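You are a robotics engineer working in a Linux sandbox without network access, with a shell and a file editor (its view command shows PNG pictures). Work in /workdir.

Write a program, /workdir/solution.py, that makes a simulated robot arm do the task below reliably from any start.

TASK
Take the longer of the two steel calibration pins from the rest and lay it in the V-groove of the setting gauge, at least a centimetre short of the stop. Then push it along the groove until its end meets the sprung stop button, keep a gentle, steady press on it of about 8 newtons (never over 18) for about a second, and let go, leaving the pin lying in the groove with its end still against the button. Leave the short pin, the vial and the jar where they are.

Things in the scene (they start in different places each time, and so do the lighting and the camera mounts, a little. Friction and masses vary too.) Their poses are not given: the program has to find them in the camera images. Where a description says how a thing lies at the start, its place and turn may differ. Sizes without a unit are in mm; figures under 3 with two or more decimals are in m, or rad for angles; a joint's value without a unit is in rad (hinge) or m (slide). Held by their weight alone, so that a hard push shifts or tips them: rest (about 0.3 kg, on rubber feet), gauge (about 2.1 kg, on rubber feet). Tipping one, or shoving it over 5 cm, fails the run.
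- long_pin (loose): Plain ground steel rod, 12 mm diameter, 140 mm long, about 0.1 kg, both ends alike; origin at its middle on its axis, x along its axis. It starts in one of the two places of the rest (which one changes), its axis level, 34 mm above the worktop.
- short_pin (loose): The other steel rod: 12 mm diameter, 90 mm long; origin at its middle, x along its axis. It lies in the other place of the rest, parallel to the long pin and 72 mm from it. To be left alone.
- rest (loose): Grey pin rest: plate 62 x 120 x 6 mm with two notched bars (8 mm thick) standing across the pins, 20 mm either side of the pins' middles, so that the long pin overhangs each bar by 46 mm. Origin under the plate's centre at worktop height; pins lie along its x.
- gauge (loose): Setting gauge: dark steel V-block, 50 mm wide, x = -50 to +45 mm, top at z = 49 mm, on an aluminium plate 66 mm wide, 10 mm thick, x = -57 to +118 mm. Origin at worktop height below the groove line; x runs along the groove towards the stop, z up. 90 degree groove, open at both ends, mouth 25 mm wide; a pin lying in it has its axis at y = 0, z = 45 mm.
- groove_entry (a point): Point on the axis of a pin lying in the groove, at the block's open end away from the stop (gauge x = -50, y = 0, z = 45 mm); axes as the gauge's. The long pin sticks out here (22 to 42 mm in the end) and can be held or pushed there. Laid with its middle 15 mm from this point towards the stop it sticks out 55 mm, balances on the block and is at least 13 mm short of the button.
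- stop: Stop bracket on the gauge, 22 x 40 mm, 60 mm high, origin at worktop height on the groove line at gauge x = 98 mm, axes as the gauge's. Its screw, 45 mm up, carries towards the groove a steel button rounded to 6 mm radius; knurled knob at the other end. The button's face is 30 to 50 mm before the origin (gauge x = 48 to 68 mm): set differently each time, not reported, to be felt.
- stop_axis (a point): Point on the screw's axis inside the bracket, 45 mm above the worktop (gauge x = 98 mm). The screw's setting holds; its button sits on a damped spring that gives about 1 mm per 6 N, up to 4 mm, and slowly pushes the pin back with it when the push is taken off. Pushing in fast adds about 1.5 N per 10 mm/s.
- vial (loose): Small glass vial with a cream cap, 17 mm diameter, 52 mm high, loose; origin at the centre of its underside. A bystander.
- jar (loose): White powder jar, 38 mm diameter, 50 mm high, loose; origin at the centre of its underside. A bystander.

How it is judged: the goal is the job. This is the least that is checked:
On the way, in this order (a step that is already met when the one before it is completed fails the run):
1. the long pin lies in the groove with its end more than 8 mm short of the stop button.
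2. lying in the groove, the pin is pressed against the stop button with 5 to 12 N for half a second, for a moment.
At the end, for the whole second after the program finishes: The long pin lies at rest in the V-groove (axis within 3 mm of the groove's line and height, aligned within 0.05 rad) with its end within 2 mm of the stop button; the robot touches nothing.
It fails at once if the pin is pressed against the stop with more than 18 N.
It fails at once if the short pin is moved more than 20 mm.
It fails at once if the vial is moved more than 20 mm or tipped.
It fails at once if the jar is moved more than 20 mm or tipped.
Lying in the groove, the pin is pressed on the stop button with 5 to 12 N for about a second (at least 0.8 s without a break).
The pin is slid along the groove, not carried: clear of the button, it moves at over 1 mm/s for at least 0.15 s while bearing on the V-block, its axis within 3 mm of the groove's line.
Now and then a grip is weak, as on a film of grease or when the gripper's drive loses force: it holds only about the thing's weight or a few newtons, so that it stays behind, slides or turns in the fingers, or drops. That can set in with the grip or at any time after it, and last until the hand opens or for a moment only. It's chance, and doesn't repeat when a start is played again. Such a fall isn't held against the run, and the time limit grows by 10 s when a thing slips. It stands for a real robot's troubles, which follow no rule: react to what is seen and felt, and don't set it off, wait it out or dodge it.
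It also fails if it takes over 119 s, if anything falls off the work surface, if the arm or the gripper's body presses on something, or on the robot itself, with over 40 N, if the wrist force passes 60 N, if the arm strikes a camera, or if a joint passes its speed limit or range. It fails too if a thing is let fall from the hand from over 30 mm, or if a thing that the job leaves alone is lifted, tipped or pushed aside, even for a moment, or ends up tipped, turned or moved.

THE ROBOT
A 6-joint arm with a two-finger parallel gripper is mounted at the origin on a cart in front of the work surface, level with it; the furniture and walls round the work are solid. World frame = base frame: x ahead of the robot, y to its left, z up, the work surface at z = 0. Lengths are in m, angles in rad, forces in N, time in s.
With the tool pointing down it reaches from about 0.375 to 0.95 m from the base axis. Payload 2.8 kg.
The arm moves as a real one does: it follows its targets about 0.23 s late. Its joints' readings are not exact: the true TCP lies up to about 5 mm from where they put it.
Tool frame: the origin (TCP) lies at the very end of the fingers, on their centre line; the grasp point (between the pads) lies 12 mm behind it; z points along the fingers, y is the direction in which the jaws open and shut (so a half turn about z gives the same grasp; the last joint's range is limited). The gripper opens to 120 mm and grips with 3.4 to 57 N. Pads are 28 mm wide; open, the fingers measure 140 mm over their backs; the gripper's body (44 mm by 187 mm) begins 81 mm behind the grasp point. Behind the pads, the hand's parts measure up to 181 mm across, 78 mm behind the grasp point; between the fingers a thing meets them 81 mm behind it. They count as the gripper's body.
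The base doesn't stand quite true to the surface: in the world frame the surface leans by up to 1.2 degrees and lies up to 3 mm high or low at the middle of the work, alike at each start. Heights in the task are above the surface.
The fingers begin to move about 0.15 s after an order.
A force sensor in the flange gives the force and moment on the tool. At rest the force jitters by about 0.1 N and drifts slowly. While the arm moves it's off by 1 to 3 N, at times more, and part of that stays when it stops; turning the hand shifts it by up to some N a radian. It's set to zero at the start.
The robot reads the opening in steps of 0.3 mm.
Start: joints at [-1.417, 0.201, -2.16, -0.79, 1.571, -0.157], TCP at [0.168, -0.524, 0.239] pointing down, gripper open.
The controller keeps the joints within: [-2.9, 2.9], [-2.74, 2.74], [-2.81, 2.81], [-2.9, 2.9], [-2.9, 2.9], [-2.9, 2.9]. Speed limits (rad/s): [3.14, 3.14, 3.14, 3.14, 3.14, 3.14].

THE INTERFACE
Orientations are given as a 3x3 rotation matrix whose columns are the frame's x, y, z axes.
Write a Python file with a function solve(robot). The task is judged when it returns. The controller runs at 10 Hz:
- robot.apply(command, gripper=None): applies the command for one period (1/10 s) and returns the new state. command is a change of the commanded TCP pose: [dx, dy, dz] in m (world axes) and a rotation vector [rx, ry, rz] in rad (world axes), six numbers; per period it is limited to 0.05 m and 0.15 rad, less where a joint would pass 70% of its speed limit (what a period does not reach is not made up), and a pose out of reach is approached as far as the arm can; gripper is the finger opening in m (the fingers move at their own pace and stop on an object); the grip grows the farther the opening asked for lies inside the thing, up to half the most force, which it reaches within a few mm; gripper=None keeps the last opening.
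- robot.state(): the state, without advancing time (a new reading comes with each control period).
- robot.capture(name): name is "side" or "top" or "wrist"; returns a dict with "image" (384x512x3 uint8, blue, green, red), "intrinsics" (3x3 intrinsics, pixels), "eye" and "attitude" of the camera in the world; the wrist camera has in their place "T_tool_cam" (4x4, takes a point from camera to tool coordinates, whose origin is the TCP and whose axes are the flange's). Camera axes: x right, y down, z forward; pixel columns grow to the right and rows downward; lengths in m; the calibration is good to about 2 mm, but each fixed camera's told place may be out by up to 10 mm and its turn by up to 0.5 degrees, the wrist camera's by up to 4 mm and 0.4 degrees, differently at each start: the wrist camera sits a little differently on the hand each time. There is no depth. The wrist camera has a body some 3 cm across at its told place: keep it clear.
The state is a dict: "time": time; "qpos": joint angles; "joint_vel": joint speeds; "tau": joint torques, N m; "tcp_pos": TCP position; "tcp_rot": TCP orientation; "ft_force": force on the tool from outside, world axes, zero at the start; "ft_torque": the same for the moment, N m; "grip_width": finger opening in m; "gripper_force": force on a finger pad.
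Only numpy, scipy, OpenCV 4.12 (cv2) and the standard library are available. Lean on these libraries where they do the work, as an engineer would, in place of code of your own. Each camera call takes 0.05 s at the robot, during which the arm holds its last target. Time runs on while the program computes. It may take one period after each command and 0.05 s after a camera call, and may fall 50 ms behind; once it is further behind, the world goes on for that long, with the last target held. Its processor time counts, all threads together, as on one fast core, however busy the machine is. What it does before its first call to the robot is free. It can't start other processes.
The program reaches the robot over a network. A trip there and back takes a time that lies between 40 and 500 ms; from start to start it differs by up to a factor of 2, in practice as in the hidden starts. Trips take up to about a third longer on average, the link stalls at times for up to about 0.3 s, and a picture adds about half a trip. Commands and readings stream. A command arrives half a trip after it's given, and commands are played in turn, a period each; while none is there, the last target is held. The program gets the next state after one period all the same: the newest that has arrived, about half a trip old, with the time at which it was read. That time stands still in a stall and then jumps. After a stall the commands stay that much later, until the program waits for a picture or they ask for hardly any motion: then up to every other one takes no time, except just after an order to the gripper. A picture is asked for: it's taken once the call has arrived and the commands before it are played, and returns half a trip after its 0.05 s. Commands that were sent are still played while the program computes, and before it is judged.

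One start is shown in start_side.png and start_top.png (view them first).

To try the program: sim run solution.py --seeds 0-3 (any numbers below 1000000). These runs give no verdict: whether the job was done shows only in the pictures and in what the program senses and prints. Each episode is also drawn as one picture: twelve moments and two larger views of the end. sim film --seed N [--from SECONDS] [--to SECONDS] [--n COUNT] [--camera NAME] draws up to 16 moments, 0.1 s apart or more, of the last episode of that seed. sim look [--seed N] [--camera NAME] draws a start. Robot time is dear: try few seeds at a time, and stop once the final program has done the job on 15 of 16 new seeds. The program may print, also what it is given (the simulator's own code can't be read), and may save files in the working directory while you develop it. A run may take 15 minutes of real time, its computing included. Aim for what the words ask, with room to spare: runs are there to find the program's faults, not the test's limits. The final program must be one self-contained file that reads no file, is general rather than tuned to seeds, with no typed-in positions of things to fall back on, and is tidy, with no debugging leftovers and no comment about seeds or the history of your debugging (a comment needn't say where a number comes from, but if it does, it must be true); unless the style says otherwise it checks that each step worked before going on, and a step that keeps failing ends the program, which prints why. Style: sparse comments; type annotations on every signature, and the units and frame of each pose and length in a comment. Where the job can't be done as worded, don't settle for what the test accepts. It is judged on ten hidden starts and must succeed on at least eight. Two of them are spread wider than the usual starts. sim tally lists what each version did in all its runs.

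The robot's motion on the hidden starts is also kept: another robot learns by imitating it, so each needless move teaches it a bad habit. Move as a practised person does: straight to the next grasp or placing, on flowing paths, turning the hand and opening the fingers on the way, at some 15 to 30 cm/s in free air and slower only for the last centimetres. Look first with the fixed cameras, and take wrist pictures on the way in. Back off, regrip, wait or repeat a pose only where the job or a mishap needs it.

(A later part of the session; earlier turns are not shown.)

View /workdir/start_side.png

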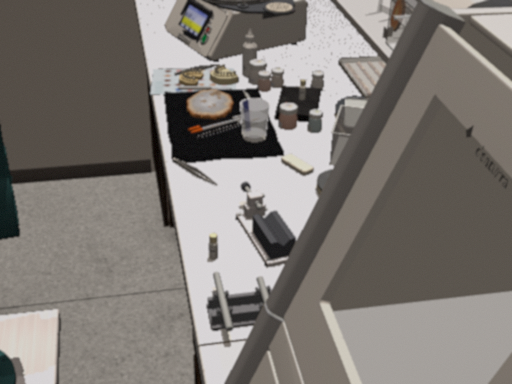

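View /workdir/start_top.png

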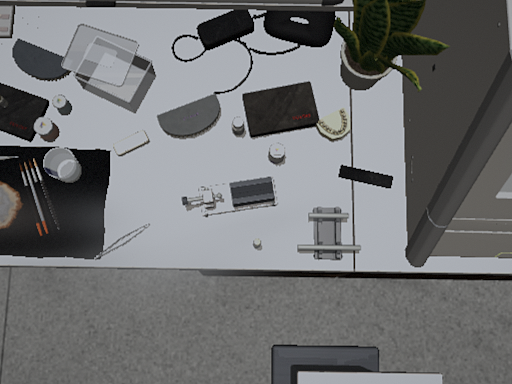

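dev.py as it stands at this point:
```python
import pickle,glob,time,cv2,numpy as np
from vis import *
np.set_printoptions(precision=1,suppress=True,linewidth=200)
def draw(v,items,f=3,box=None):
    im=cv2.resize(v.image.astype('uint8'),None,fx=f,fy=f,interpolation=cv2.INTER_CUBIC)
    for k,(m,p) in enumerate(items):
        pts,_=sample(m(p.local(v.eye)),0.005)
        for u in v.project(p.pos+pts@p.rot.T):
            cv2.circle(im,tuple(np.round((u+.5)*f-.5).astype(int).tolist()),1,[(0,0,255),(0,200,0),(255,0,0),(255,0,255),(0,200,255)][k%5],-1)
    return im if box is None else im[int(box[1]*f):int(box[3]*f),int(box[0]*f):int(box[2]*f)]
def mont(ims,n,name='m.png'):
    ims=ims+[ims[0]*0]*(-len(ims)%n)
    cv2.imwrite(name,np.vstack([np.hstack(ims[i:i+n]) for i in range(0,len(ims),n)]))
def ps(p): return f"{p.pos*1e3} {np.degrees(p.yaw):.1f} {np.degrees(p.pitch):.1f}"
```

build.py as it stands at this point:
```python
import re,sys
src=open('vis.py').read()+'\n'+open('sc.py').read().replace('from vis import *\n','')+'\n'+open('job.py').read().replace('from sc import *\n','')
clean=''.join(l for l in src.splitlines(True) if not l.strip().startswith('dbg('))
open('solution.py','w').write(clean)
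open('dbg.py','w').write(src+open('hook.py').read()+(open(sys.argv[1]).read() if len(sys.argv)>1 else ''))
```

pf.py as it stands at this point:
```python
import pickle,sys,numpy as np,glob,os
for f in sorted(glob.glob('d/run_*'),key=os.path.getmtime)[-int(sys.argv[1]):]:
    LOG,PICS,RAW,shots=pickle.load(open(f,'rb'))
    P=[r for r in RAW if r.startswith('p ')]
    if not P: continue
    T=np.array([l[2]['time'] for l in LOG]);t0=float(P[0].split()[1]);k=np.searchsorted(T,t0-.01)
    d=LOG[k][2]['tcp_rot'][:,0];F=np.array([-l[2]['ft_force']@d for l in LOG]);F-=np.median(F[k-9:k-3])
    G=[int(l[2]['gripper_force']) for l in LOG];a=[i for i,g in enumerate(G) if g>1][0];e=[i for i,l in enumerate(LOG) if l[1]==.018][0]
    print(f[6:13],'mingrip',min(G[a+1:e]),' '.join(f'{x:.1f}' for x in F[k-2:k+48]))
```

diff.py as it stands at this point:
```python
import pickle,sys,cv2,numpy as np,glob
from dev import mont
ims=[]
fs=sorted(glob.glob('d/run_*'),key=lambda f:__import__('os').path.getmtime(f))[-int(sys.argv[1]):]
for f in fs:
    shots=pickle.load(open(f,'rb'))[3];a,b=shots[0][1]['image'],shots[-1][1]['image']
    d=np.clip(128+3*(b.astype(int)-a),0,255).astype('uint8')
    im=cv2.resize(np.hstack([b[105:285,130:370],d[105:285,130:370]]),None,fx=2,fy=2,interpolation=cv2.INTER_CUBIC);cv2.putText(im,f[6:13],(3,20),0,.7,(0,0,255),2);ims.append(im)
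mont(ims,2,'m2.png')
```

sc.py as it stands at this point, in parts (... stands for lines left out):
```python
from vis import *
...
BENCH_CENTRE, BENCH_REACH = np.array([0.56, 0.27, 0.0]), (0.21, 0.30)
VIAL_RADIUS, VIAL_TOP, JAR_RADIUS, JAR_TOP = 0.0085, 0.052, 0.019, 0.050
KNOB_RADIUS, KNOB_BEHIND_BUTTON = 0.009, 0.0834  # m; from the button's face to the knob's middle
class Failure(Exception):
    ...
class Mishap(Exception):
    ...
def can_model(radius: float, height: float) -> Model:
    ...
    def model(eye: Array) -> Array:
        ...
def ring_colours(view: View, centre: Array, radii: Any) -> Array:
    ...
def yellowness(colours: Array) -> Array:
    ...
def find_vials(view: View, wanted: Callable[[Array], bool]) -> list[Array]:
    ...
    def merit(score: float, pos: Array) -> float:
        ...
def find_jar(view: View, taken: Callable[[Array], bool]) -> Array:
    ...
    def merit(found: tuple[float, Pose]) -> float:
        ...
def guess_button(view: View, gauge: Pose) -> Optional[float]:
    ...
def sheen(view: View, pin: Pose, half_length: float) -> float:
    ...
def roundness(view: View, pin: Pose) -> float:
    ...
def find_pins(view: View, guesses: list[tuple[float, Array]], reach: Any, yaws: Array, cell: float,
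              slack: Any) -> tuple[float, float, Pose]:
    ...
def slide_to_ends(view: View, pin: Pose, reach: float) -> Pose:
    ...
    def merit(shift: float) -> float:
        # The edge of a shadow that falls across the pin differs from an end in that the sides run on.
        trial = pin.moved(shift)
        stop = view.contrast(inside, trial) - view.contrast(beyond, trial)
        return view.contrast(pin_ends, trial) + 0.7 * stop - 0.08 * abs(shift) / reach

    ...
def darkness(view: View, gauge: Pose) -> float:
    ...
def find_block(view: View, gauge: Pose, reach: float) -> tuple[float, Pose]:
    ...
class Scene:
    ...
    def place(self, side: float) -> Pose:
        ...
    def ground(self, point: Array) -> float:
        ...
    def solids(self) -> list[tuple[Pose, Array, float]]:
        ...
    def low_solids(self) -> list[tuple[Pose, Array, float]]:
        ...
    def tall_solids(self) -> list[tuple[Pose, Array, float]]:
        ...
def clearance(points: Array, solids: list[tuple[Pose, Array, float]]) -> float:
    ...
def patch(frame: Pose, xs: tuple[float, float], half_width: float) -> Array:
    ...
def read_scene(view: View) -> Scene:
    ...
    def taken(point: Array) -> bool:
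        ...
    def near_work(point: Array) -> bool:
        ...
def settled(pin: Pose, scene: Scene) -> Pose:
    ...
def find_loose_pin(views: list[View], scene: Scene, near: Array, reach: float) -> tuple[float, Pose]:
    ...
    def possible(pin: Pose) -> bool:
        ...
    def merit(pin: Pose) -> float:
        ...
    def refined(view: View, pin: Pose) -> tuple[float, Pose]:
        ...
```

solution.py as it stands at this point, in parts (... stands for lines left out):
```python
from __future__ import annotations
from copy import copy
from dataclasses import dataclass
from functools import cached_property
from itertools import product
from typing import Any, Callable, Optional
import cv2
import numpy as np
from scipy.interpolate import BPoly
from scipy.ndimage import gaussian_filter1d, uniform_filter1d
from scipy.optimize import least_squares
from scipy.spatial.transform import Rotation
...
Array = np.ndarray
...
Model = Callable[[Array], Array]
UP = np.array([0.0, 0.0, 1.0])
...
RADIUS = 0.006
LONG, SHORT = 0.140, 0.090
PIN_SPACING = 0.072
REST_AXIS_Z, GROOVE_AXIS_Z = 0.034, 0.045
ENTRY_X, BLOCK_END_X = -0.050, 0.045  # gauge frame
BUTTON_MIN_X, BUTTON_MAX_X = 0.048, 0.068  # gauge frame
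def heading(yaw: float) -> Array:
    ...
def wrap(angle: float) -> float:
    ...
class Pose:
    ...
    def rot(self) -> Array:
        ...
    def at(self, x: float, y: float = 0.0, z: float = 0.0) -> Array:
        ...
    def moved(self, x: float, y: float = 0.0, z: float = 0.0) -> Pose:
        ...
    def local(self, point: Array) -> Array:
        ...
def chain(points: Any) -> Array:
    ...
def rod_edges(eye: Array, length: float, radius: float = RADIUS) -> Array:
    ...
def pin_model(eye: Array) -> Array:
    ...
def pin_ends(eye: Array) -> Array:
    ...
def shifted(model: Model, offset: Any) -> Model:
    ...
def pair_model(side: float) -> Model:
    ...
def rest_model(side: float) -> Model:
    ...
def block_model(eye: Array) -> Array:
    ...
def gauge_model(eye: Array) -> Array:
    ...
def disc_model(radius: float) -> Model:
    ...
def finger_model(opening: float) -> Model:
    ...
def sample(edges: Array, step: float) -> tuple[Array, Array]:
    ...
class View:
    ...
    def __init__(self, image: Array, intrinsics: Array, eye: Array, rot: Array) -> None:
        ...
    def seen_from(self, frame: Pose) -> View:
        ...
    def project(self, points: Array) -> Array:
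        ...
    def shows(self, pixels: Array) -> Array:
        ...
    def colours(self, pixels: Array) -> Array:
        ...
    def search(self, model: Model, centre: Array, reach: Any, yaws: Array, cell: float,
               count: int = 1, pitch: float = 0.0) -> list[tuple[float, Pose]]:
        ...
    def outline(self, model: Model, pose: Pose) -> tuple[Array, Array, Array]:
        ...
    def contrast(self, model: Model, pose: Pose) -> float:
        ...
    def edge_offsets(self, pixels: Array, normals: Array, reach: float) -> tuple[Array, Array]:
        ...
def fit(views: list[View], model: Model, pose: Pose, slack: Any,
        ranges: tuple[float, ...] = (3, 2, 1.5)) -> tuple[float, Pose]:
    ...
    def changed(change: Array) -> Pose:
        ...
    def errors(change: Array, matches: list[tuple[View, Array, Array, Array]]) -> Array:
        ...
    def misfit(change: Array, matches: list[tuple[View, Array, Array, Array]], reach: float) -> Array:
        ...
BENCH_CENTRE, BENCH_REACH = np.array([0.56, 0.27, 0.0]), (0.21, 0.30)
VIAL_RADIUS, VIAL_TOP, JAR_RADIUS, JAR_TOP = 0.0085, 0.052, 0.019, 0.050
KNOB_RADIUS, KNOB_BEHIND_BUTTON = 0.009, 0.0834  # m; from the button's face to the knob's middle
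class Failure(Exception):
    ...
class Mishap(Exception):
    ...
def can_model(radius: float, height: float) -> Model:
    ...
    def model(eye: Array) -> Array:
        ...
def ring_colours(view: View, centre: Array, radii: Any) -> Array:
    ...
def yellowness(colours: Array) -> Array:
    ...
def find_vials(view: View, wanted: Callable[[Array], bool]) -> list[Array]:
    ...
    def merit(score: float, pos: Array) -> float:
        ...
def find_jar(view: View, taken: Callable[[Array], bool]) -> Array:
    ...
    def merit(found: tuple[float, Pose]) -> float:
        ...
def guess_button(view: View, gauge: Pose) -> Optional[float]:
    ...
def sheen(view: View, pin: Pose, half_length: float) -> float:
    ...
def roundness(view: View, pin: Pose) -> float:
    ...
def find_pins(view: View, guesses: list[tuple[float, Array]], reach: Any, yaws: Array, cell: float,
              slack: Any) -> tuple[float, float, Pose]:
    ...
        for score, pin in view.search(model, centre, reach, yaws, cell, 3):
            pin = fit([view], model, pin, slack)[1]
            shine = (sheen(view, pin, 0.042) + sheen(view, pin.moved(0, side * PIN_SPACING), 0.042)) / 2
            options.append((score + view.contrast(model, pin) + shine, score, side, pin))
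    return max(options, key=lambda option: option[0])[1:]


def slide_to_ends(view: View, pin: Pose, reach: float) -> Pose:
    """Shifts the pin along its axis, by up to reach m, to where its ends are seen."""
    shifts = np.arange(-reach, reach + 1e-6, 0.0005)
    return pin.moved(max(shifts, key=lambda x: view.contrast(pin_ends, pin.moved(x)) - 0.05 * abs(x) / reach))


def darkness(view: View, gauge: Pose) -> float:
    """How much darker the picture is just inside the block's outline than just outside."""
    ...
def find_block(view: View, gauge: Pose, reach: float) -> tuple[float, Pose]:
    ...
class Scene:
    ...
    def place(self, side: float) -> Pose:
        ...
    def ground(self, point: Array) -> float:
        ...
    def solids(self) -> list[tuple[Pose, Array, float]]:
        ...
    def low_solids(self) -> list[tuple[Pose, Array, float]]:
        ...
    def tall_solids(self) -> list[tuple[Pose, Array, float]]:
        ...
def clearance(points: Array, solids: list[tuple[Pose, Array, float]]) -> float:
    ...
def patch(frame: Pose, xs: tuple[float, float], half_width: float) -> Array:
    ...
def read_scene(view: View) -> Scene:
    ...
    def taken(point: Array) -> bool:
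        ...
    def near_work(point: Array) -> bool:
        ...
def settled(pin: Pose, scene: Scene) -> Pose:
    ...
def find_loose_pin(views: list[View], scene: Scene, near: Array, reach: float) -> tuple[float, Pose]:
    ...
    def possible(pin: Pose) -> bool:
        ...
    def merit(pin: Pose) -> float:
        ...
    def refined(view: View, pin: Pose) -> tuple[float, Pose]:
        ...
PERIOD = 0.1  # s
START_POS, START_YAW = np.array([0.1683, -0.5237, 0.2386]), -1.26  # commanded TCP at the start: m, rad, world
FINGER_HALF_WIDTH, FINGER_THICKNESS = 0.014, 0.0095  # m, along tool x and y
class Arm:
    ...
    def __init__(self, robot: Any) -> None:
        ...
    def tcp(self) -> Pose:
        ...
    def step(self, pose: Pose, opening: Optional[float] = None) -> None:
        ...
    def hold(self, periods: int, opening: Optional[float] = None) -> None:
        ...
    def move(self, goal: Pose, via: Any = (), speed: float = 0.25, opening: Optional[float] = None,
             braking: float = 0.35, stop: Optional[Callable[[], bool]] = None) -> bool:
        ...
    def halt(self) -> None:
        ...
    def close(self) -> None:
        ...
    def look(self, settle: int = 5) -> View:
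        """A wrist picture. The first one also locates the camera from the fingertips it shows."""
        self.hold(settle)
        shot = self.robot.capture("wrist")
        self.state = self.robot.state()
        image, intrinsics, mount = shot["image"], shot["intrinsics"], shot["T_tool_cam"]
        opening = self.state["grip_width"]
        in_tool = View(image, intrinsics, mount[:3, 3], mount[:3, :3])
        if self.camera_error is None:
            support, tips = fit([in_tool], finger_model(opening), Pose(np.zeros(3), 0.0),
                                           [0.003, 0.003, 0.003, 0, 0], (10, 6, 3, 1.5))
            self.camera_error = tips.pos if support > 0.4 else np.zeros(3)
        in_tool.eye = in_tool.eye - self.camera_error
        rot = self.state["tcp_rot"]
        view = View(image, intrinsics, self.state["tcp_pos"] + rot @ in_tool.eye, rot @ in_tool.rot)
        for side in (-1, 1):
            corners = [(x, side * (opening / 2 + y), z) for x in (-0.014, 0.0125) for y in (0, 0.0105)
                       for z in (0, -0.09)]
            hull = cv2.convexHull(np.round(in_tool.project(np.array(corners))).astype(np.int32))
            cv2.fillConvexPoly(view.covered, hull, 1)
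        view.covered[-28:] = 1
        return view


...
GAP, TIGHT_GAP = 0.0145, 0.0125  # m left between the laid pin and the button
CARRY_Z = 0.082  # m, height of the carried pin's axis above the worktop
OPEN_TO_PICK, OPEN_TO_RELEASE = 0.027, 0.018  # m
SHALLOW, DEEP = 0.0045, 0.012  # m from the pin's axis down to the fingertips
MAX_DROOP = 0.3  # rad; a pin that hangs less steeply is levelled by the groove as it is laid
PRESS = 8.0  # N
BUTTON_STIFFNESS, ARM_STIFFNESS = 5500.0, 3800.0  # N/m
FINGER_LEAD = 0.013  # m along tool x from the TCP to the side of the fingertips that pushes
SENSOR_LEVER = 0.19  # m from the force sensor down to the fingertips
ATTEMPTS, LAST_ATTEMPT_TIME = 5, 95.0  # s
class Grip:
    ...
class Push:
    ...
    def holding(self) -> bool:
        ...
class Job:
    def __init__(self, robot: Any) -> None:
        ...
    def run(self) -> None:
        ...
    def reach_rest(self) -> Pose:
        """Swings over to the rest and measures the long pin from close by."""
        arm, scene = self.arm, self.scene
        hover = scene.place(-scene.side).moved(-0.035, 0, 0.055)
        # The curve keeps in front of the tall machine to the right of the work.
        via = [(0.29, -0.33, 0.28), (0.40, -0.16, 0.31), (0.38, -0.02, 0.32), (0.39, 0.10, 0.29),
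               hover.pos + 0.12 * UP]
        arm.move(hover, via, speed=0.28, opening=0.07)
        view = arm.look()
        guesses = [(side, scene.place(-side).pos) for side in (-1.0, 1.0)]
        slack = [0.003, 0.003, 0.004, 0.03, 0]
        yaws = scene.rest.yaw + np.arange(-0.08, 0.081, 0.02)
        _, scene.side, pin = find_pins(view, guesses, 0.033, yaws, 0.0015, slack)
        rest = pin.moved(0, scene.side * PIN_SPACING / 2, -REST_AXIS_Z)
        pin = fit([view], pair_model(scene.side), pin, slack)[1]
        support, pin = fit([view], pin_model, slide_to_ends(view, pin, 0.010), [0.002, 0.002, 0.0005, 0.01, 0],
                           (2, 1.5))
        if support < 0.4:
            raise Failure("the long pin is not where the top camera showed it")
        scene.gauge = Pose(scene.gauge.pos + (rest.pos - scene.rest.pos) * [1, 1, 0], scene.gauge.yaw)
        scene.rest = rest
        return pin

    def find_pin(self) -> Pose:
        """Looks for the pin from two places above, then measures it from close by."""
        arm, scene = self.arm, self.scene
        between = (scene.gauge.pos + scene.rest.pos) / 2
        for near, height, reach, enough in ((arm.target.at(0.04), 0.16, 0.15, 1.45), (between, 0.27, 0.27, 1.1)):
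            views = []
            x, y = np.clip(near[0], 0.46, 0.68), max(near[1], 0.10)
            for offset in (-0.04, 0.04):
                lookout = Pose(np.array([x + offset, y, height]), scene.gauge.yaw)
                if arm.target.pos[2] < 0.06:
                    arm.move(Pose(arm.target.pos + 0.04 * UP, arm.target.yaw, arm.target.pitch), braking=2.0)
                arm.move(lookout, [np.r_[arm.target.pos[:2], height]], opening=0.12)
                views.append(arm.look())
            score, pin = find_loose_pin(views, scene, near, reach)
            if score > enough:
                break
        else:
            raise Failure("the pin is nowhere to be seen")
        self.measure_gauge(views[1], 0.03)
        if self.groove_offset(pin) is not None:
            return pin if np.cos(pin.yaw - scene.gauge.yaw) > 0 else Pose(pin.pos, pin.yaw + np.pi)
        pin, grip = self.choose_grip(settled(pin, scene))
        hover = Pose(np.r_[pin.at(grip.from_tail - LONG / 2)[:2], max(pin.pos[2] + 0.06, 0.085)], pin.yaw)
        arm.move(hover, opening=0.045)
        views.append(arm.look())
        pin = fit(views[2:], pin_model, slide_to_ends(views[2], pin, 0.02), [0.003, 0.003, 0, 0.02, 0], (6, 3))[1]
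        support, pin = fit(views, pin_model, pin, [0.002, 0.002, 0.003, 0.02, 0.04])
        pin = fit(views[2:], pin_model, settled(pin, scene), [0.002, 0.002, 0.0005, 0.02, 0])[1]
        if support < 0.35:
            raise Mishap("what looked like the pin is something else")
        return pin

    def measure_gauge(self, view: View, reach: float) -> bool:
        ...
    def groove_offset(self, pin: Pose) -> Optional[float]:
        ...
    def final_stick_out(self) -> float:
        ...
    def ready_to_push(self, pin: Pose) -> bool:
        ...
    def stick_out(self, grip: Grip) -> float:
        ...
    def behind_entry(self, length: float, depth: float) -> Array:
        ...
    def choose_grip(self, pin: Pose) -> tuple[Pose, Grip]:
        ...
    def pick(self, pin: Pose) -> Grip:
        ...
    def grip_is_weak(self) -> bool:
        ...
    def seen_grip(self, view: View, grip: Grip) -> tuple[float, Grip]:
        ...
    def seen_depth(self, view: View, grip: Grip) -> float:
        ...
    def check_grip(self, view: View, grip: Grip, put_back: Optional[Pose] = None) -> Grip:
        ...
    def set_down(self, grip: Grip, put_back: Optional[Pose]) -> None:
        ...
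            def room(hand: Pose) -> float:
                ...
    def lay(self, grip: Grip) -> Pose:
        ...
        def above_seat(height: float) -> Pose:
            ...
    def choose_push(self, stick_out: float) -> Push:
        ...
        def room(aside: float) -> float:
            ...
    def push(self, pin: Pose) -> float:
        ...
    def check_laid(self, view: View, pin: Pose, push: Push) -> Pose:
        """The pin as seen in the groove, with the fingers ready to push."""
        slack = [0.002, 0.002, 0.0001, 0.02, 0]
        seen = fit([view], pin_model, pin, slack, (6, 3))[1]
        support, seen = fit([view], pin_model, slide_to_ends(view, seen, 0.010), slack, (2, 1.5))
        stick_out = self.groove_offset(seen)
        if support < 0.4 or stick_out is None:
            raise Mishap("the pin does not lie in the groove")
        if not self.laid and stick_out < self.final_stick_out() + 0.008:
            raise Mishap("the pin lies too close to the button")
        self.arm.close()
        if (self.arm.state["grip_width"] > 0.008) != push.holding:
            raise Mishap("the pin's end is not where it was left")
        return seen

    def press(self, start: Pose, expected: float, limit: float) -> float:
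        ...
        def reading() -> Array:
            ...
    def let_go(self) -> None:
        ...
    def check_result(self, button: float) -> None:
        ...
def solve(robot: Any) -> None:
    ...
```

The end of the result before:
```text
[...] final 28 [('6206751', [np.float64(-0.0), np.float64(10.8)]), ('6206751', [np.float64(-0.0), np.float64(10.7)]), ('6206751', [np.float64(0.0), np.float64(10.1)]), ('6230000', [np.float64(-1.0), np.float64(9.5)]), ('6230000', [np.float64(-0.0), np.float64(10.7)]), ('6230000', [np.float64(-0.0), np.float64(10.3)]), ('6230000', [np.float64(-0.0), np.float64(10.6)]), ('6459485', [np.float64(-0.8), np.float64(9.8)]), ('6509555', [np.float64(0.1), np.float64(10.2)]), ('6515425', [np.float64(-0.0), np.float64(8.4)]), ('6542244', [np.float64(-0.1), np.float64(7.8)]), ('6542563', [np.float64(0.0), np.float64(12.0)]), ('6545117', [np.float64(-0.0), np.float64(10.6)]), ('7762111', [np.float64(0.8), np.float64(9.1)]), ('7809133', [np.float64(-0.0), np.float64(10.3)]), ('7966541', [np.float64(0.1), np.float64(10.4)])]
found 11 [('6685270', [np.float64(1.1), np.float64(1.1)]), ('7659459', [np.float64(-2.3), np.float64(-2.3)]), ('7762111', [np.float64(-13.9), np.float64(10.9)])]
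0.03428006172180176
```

```bash
cd /workdir && python - <<'E'
from dev import *
from sc import *
ims=[]
for f in ('6243941','6513455'):
    LOG,PICS,RAW,shots=pickle.load(open(f'd/run_{f}.pkl','rb'))
    print([r[:130] for r in RAW if r.startswith('laid')])
    for n,im,pts,(K,e,R,cov),P in PICS:
        if n!='laid': continue
        v=View(im,K,e,R);v.covered=cov;p=Pose(*P[0])
        ims.append(draw(v,[(pin_model,p)],3,(220,150,400,360)))
        i,b=pin_flanks(.061,.069),pin_flanks(.072,.078)
        print([(round(d*1e3),*[round(v.contrast(m,p.moved(d)),2) for m in (pin_ends,i,b)]) for d in (-.012,-.01,-.006,0,.004)])
mont(ims,4)
E
```

View /workdir/m.png

```text
['laid True 0.008 0.2079 [-0.2 -0.3  0. ] 0.04737 0.04884', 'laid True 0.008 0.7138 [ 0.5 -0.1 -0. ] 0.05107 0.04984', 'laid True 0.008 0.701 [ 0.7 -0.3 -0. ] 0.03498 0.03386', 'laid True 0.008 0.7097 [ 0.5 -0.3 -0. ] 0.03484 0.03376', 'laid True 0.008 0.6752 [ 0.9  0.4 -0. ] 0.03477 0.03341']
[(-12, 0.0, 0.05, 0.0), (-10, 0.01, 0.05, -0.0), (-6, -0.0, 0.03, -0.01), (0, 0.17, 0.0, 0.0), (4, -0.14, 0.0, 0.0)]
[(-12, -0.01, 0.25, -0.0), (-10, -0.0, 0.24, -0.0), (-6, 0.0, 0.2, -0.0), (0, 0.3, 0.0, 0.15), (4, -0.06, 0.0, 0.14)]
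[(-12, -0.0, 0.33, 0.0), (-10, -0.0, 0.33, 0.0), (-6, 0.0, 0.16, 0.02), (0, 0.31, 0.0, 0.19), (4, -0.05, 0.0, 0.04)]
[(-12, -0.01, 0.3, 0.0), (-10, -0.0, 0.3, 0.0), (-6, 0.0, 0.2, 0.01), (0, 0.33, 0.0, 0.21), (4, -0.06, 0.0, 0.13)]
[(-12, 0.01, 0.29, -0.01), (-10, 0.0, 0.31, -0.0), (-6, 0.0, 0.16, 0.02), (0, 0.35, 0.0, 0.24), (4, -0.07, 0.0, 0.12)]
['laid Push(depth=0.008, overlap=0.022872821930782654, aside=0.0, over_top=False) 0.5962 [-0.4  0.3 -0.1] 0.04327 0.01122']
[(-12, 0.18, 0.3, -0.15), (-10, 0.05, 0.26, -0.13), (-6, 0.01, -0.01, 0.11), (0, 0.18, 0.0, 0.11), (4, -0.02, 0.0, 0.0)]
```

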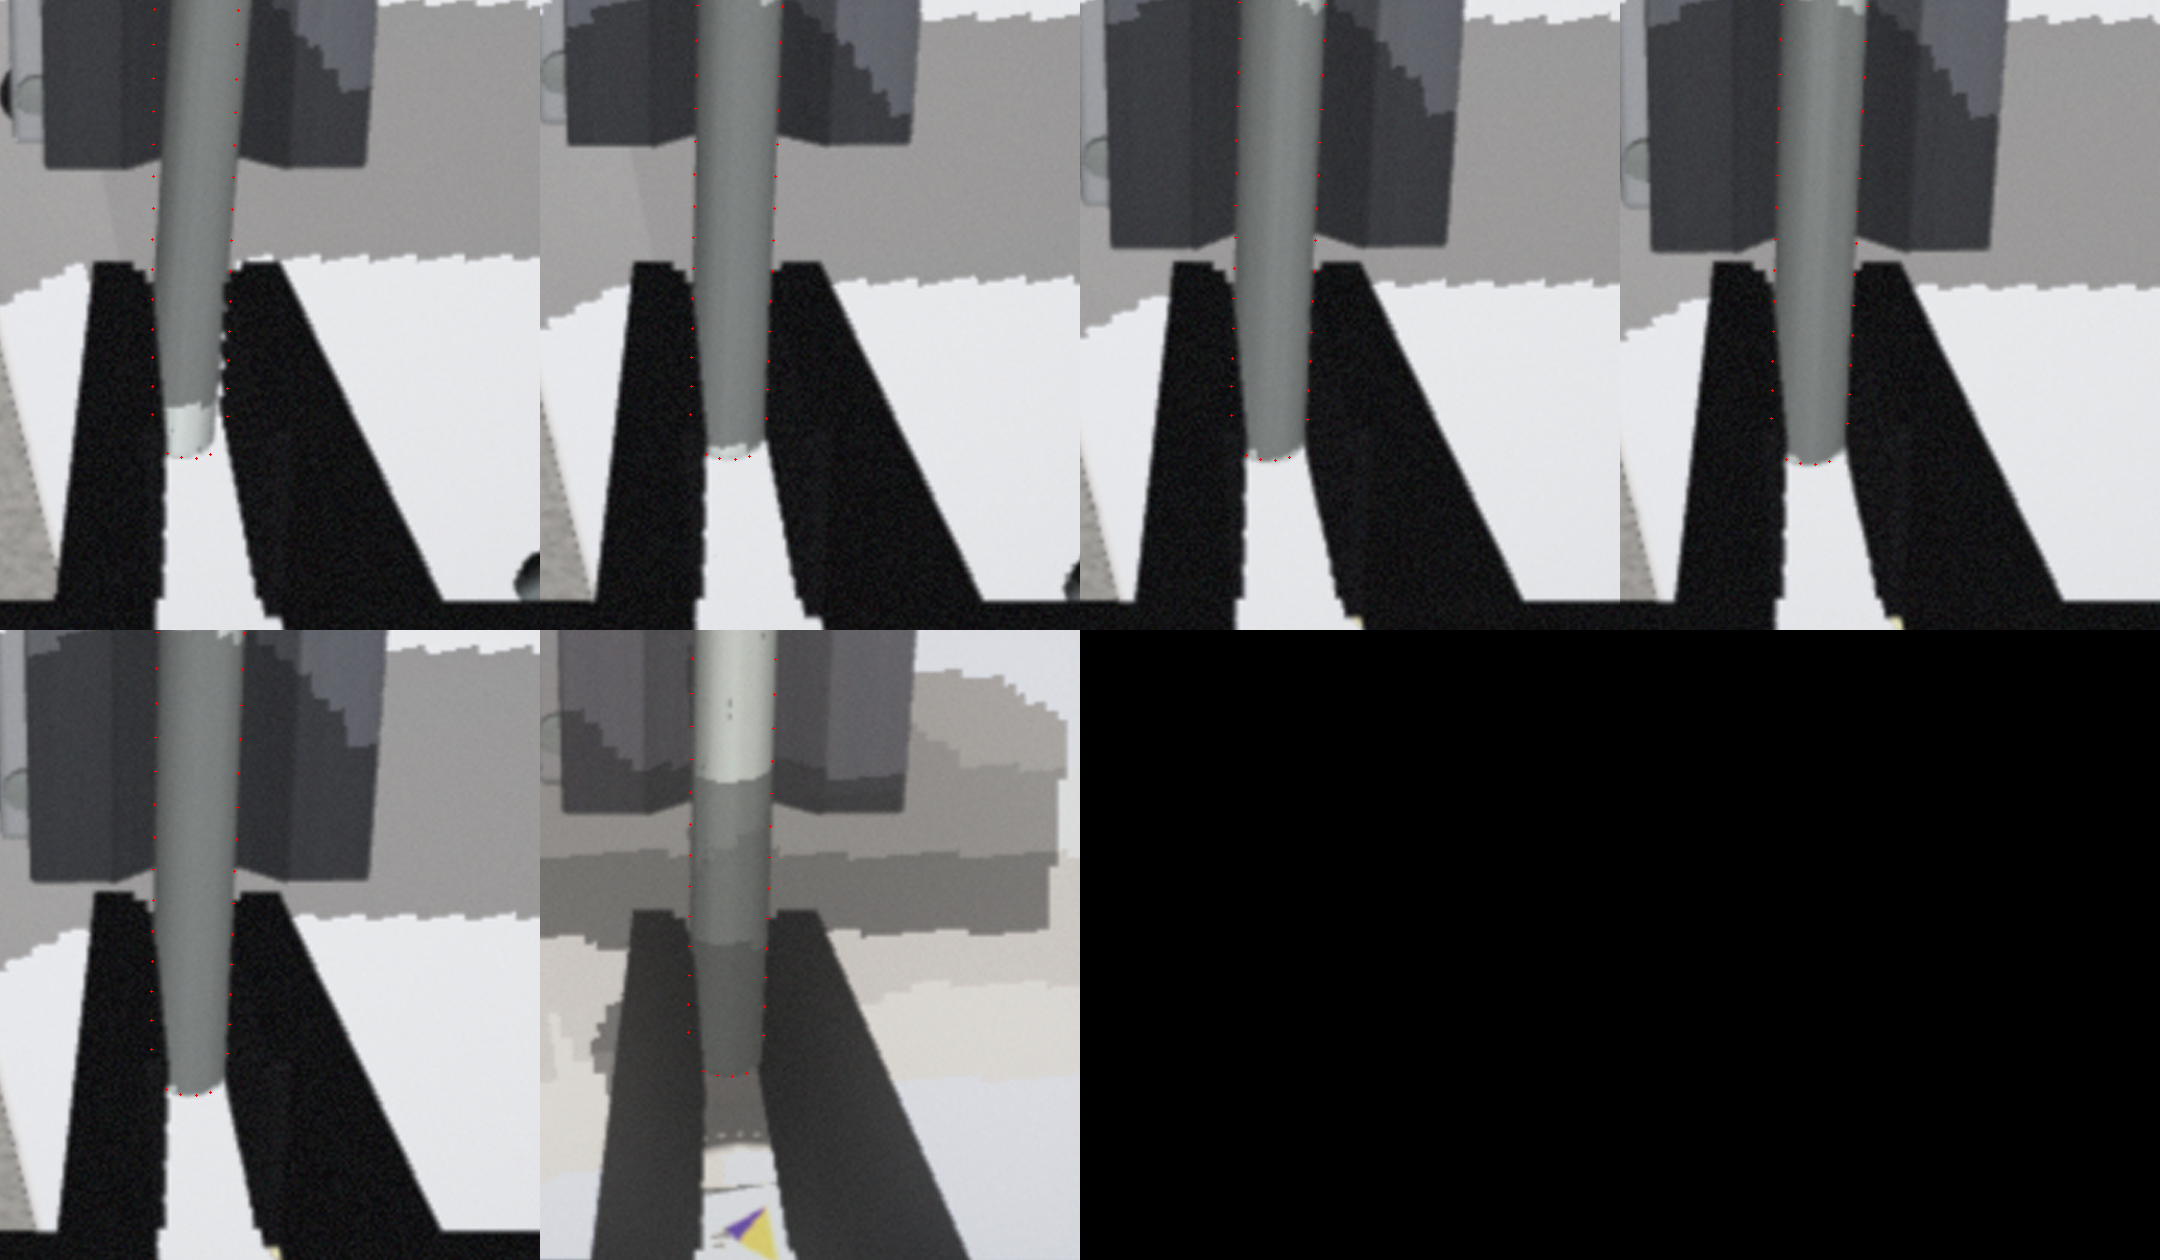

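```bash
cd /workdir && python - <<'E'
s=open('sc.py').read()
s=s.replace('''def slide_to_ends(view: View, pin: Pose, reach: float) -> Pose:
    """Shifts the pin along its axis, by up to reach m, to where its ends are seen."""
''','''def slide_to_ends(view: View, pin: Pose, reach: float, free: bool = False) -> Pose:
    """Shifts the pin along its axis, by up to reach m, to where its ends are seen; free: nothing adjoins them."""
''')
s=s.replace("stop = view.contrast(inside, trial) - view.contrast(beyond, trial)","stop = view.contrast(inside, trial) - view.contrast(beyond, trial) if free else 0.0")
open('sc.py','w').write(s)
s=open('job.py').read()
s=s.replace('''        support, pin = fit([view], pin_model, slide_to_ends(view, pin, 0.010), [0.002, 0.002, 0.0005, 0.01, 0],
                           (2, 1.5))''','''        pin = slide_to_ends(view, pin, 0.010, free=True)
        support, pin = fit([view], pin_model, pin, [0.002, 0.002, 0.0005, 0.01, 0], (2, 1.5))''')
s=s.replace('''        pin = fit(views[2:], pin_model, slide_to_ends(views[2], pin, 0.02), [0.003, 0.003, 0, 0.02, 0], (6, 3))[1]''','''        pin = slide_to_ends(views[2], pin, 0.02, free=True)
        pin = fit(views[2:], pin_model, pin, [0.003, 0.003, 0, 0.02, 0], (6, 3))[1]''')
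s=s.replace('''        support, seen = fit([view], pin_model, slide_to_ends(view, seen, 0.010), slack, (2, 1.5))''','''        seen = slide_to_ends(view, seen, 0.004 if push.holding else 0.008, free=not push.holding)
        support, seen = fit([view], pin_model, seen, slack, (2, 1.5))''')
s=s.replace('''            support, tips = fit([in_tool], finger_model(opening), Pose(np.zeros(3), 0.0),
                                           [0.003''','''            support, tips = fit([in_tool], finger_model(opening), Pose(np.zeros(3), 0.0),
                                [0.003''')
s=s.replace("        view.covered[-28:] = 1\n","        view.covered[-28:] = 1  # the gripper's body\n")
open('job.py','w').write(s)
s=open('vis.py').read()
s='''"""Lays the long calibration pin in the gauge's V-groove, slides it to the stop button and presses on it.

Things are found by fitting edge models to a top picture and refined with wrist pictures on the way.
Lengths are in m and angles in rad; poses and points are in the world frame unless a comment says otherwise.
"""

'''+s
open('vis.py','w').write(s)
E
python build.py; python -m pyflakes solution.py 2>&1 | head; awk 'length>120{print FILENAME": "FNR}' solution.py; grep -n "dbg\|seed" solution.py; sed -n 305,325p solution.py; grep -n -B4 -A12 "\- arm$" solution.py; python - <<'E'
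import ast
t=ast.parse(open('/workdir/solution.py').read())
names={n.id for n in ast.walk(t) if isinstance(n,ast.Name) and isinstance(n.ctx,ast.Load)}|{n.attr for n in ast.walk(t) if isinstance(n,ast.Attribute)}
for n in ast.walk(t):
    if isinstance(n,ast.FunctionDef):
        if n.returns is None or any(a.annotation is None and a.arg!='self' for a in n.args.args): print('ann',n.name)
        if n.name not in names: print('unused fn',n.name)
        ld={m.id for m in ast.walk(n) if isinstance(m,ast.Name) and isinstance(m.ctx,ast.Load)}
        for m in ast.walk(n):
            if isinstance(m,ast.Name) and isinstance(m.ctx,ast.Store) and m.id not in ld and m.id!='_': print('unused var',n.name,m.id)
        for a in n.args.args:
            if a.arg not in ld and a.arg!='self': print('unused arg',n.name,a.arg)
    if isinstance(n,ast.Name) and isinstance(n.ctx,ast.Store) and n.id.isupper() and n.id not in names: print('unused const',n.id)
    if isinstance(n,ast.ImportFrom):
        for a in n.names:
            if a.name not in names: print('imp',a.name)
E
```

```bash
cd /workdir && sim run dbg.py --seeds 30-35 | grep -v 'drawn\|printed\| fingers 0\| scene\| tail\|held'; python pf.py 6; python diff.py 6
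```

View /workdir/m2.png

```text
            points, pixels, normals = view.outline(model, changed(shift))
            if len(points) >= 4:
                offsets, clear = view.edge_offsets(pixels, normals, reach)
                matches.append((view, points[clear], (pixels + offsets[:, None] * normals)[clear], normals[clear]))
                total += len(points)
        if not matches:
            return 0.0, pose
        shift = least_squares(misfit, shift, args=(matches, reach), max_nfev=8).x
        support = float((np.abs(errors(shift, matches)) < 0.8).sum() / total)
    return support, changed(shift)


# ------------------------------------------------------------------- scene

# Part of the bench that is searched: centre and half sizes, m, world.
BENCH_CENTRE, BENCH_REACH = np.array([0.56, 0.27, 0.0]), (0.21, 0.30)
VIAL_RADIUS, VIAL_TOP, JAR_RADIUS, JAR_TOP = 0.0085, 0.052, 0.019, 0.050
KNOB_RADIUS, KNOB_BEHIND_BUTTON = 0.009, 0.0834  # m; from the button's face to the knob's middle


class Failure(Exception):
603-    options += [refined(views[0], pin.moved(0, y)) for _, pin in options[:3] for y in (-0.012, -0.008, 0.008, 0.012)]
604-    return max(options, key=lambda option: option[0], default=(0.0, short))
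605-
606-
607:# --------------------------------------------------------------------- arm
608-
609-PERIOD = 0.1  # s
610-START_POS, START_YAW = np.array([0.1683, -0.5237, 0.2386]), -1.26  # commanded TCP at the start: m, rad, world
611-FINGER_HALF_WIDTH, FINGER_THICKNESS = 0.014, 0.0095  # m, along tool x and y
612-
613-
614-class Arm:
615-    """Poses of the hand have the TCP as origin, the tool's x axis, and z up the fingers."""
616-
617-    def __init__(self, robot: Any) -> None:
618-        self.robot = robot
619-        self.state = robot.state()
imp annotations
unused fn solve
unused fn __init__
unused fn __init__
unused fn __init__
```

```text
seed 30: ran (29.21 s, 1.18 s of it while the program computed)
  peaks (forces smoothed over 0.04 s; joint_speed as a share of its limit): {'wrist_N': 9.26, 'joint_speed': 0.32}
    [5.7/45] pin 0.7647 <[551.5 156.9  31.5] 101.3 0.0> -1 [14.9  1.6 -2.8]
    [5.7/45] grip 0.023 0.012
    [11.9/89] gauge 0.8931 <[545.6 311.   -0.5] 92.7 0.0> [ 2.7 -0.6 -0.5] 0.7391
    [15.7/119] laid Push(depth=0.002, overlap=-0.004, aside=0.0, over_top=False) 1 [-0.  -0.2 -0. ] 0.04161 0.00034
    [20.2/157] touch 1.199 1.274 1.962 2.045
    [21.8/173] pressed 7.884 8.505 2.857 16
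    [23.6/191] gauge 0.796 <[545.4 311.8   1.3] 92.8 0.0> [0.8 0.1 1.8] 0.6626
    [23.6/191] final 0.9154 felt 0.06432 ball 0.06352 guess 0.0629 [ 0.3 -0.1 -0. ]
    Done: the pin lies in the groove against the button.
    d/run_8176034.pkl
seed 31: ran (29.56 s, 1.16 s of it while the program computed)
  peaks (forces smoothed over 0.04 s; joint_speed as a share of its limit): {'wrist_N': 9.32, 'joint_speed': 0.38}
    [5.9/47] pin 0.8878 <[478.5 123.8  32. ] 125.9 0.0> -1 [-5.9 -4.3 -2. ]
    [5.9/47] grip 0.023 0.012
    [12.5/96] gauge 0.797 <[558.  313.8  -0.6] 88.3 0.0> [ 0.3  0.7 -0.6] 0.5195
    [16.4/125] laid Push(depth=0.002, overlap=-0.004, aside=0.0, over_top=False) 0.7679 [ 0.1  0.4 -0. ] 0.04285 0.00034
    [20.5/159] touch 0.4188 0.8766 1.555 2.086
    [22.2/176] pressed 7.639 8.26 1.914 17
    [24.0/194] gauge 0.873 <[558.3 314.2   0.7] 88.4 0.0> [ 0.4 -0.3  1.3] 0.4789
    [24.0/194] final 0.888 felt 0.06212 ball 0.06132 guess 0.06159 [ 0.1  0.  -0. ]
    Done: the pin lies in the groove against the button.
    d/run_8174657.pkl
seed 32: ran (28.11 s, 1.04 s of it while the program computed)
  peaks (forces smoothed over 0.04 s; joint_speed as a share of its limit): {'wrist_N': 10.08, 'joint_speed': 0.33}
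    [5.7/47] pin 0.7955 <[585.8 133.7  32.3] 119.1 0.0> 1 [  4.4 -18.2  -1.7]
    [5.7/47] grip 0.023 0.012
    [11.9/95] gauge 0.897 <[480.6 320.8   0. ] 83.1 0.0> [-0.4  2.4  0. ] 0.5772
    [16.1/131] laid Push(depth=0.004, overlap=-0.005, aside=np.float64(1.0408340855860843e-17), over_top=True) 0.7649 [-1.  -0.7 -0. ] 0.04353 0.00034
    [19.8/162] touch 0.3211 1.772 1.472 2.075
    [21.1/176] pressed 8.416 8.656 1.849 14
    [22.9/194] gauge 0.9225 <[481.2 321.9   1.9] 83.1 0.0> [ 1.1 -0.4  1.9] 0.6186
    [22.9/194] final 0.6591 felt 0.06225 ball 0.06185 guess 0.06193 [-0.7 -0.1 -0. ]
    Done: the pin lies in the groove against the button.
    d/run_8174695.pkl
seed 33: ran (28.32 s, 1.12 s of it while the program computed)
  peaks (forces smoothed over 0.04 s; joint_speed as a share of its limit): {'wrist_N': 9.57, 'joint_speed': 0.31}
    [5.6/45] pin 0.8032 <[526.3 149.6  32.1] 97.3 0.0> 1 [ 5.8 -1.3 -1.7]
    [5.6/45] grip 0.023 0.0045
    [11.7/89] gauge 0.9057 <[434.7 266.4   0. ] 80.7 0.0> [-0.7  0.6  0. ] 0.6034
    [15.5/118] laid Push(depth=0.002, overlap=-0.004, aside=0.0, over_top=False) 0.7897 [-0.9 -0.7 -0.1] 0.04487 0.00034
    [19.3/149] touch -0.1676 0.9337 1.335 2.087
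    [21.0/166] pressed 8.131 8.747 1.489 17
    [22.8/184] gauge 0.881 <[435.5 267.2   1.5] 80.8 0.0> [ 0.9 -0.6  1.5] 0.5121
    [22.8/184] final 0.7636 felt 0.06051 ball 0.05971 guess 0.0605 [ 0.2  0.  -0. ]
    Done: the pin lies in the groove against the button.
    d/run_8175439.pkl
seed 34: ran (29.41 s, 1.1 s of it while the program computed)
  peaks (forces smoothed over 0.04 s; joint_speed as a share of its limit): {'wrist_N': 9.02, 'joint_speed': 0.31}
    [5.7/45] pin 0.8 <[631.9 140.8  31. ] 91.0 0.0> 1 [ 9.9  7.3 -3.5]
    [5.7/45] grip 0.023 0.012
    [12.3/94] gauge 0.8839 <[534.1 377.4  -0.2] 86.1 0.0> [ 0.4  1.9 -0.2] 0.5723
    [16.1/123] laid Push(depth=0.004, overlap=-0.004, aside=0.0, over_top=False) 0.7605 [-0.5 -0.4 -0. ] 0.05075 0.00034
    [20.5/159] touch 1.224 1.717 1.629 2.074
    [22.0/174] pressed 7.893 8.185 2.769 15
    [23.8/192] gauge 0.9457 <[535.2 378.4   1.6] 86.0 0.0> [ 1.1 -1.   1.8] 0.6065
    [23.8/192] final 0.8015 felt 0.05555 ball 0.05475 guess 0.05421 [-0.9 -0.  -0. ]
    Done: the pin lies in the groove against the button.
    d/run_8199809.pkl
seed 35: ran (30.0 s, 1.07 s of it while the program computed)
  peaks (forces smoothed over 0.04 s; joint_speed as a share of its limit): {'wrist_N': 7.79, 'joint_speed': 0.3}
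    [5.7/45] pin 0.8399 <[425.9 154.   33.1] 99.2 0.0> -1 [ 4.7 -2.5 -1.2]
    [5.7/45] grip 0.023 0.012
    [12.1/91] gauge 0.9447 <[509.1 310.1   0. ] 105.1 0.0> [ 0.6 -1.8  0. ] 0.7084
    [16.6/127] laid Push(depth=0.002, overlap=-0.005, aside=np.float64(0.01100000000000002), over_top=True) 0.7331 [-0.  1.  0.] 0.05366 0.00034
    [20.9/162] touch 0.07466 1.377 1.802 2.08
    [22.5/178] pressed 7.634 7.921 1.731 16
    [24.3/196] gauge 0.916 <[508.1 310.6   1.5] 105.2 0.0> [0.7 0.9 1.5] 0.6956
    [24.3/196] final 0.6118 felt 0.05121 ball 0.05001 guess 0.05086 [ 0.1  0.2 -0. ]
    Done: the pin lies in the groove against the button.
    d/run_8199537.pkl
6 run
8174657 mingrip 28 0.8 0.9 1.7 2.2 2.5 3.4 4.0 4.4 5.2 5.5 6.0 6.2 6.4 6.5 6.8 6.6 6.7 7.0 6.8 6.6 6.8 6.7 6.5 6.6 6.7 6.5 6.8 7.0 5.1 3.0 1.5 -0.8 -0.4 -2.4 -1.0 -0.5 -0.8
8174695 mingrip 28 1.1 1.7 2.5 2.5 3.3 3.9 5.1 5.8 6.6 7.5 7.8 8.0 8.2 8.5 8.1 8.2 8.1 8.1 8.2 8.0 8.2 8.1 8.1 7.5 4.4 1.7 -0.4 -0.8 -1.0 -0.0 -0.6 0.1 -2.1 -0.6
8175439 mingrip 28 0.5 0.9 1.8 2.1 2.2 2.7 3.8 4.3 4.9 5.5 6.3 7.1 7.5 7.5 7.7 8.0 7.7 7.5 7.9 7.7 8.0 7.8 8.0 7.7 7.8 7.6 8.0 6.2 4.2 1.0 -1.2 -0.1 -0.3 -0.5 0.3 -1.0 -0.5
8176034 mingrip 15 0.9 1.3 1.9 2.5 3.3 4.1 4.7 5.0 5.1 5.4 6.5 7.0 7.0 7.3 7.4 7.5 7.3 7.5 7.8 7.4 7.8 7.7 7.4 7.6 7.8 7.4 7.6 6.5 4.2 2.7 0.3 -0.9 0.2 0.8 0.5 -0.7
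8199537 mingrip 28 1.3 1.4 2.2 2.6 3.6 4.4 5.3 5.3 5.5 5.9 6.3 6.9 7.2 7.4 7.3 7.4 7.4 7.4 7.7 7.4 7.6 7.6 7.5 7.5 7.5 7.6 7.5 6.4 4.1 1.3 -1.0 0.0 -0.9 0.7 -0.3 -1.1
8199809 mingrip 28 1.4 1.7 2.3 2.9 4.0 4.5 4.7 5.4 5.8 6.8 7.1 7.4 7.5 7.5 7.5 7.6 7.7 7.8 7.7 7.8 7.8 7.8 7.6 7.6 7.8 7.7 6.5 4.1 0.0 -0.6 -0.9 -1.8 0.6 -0.4 -0.6
```

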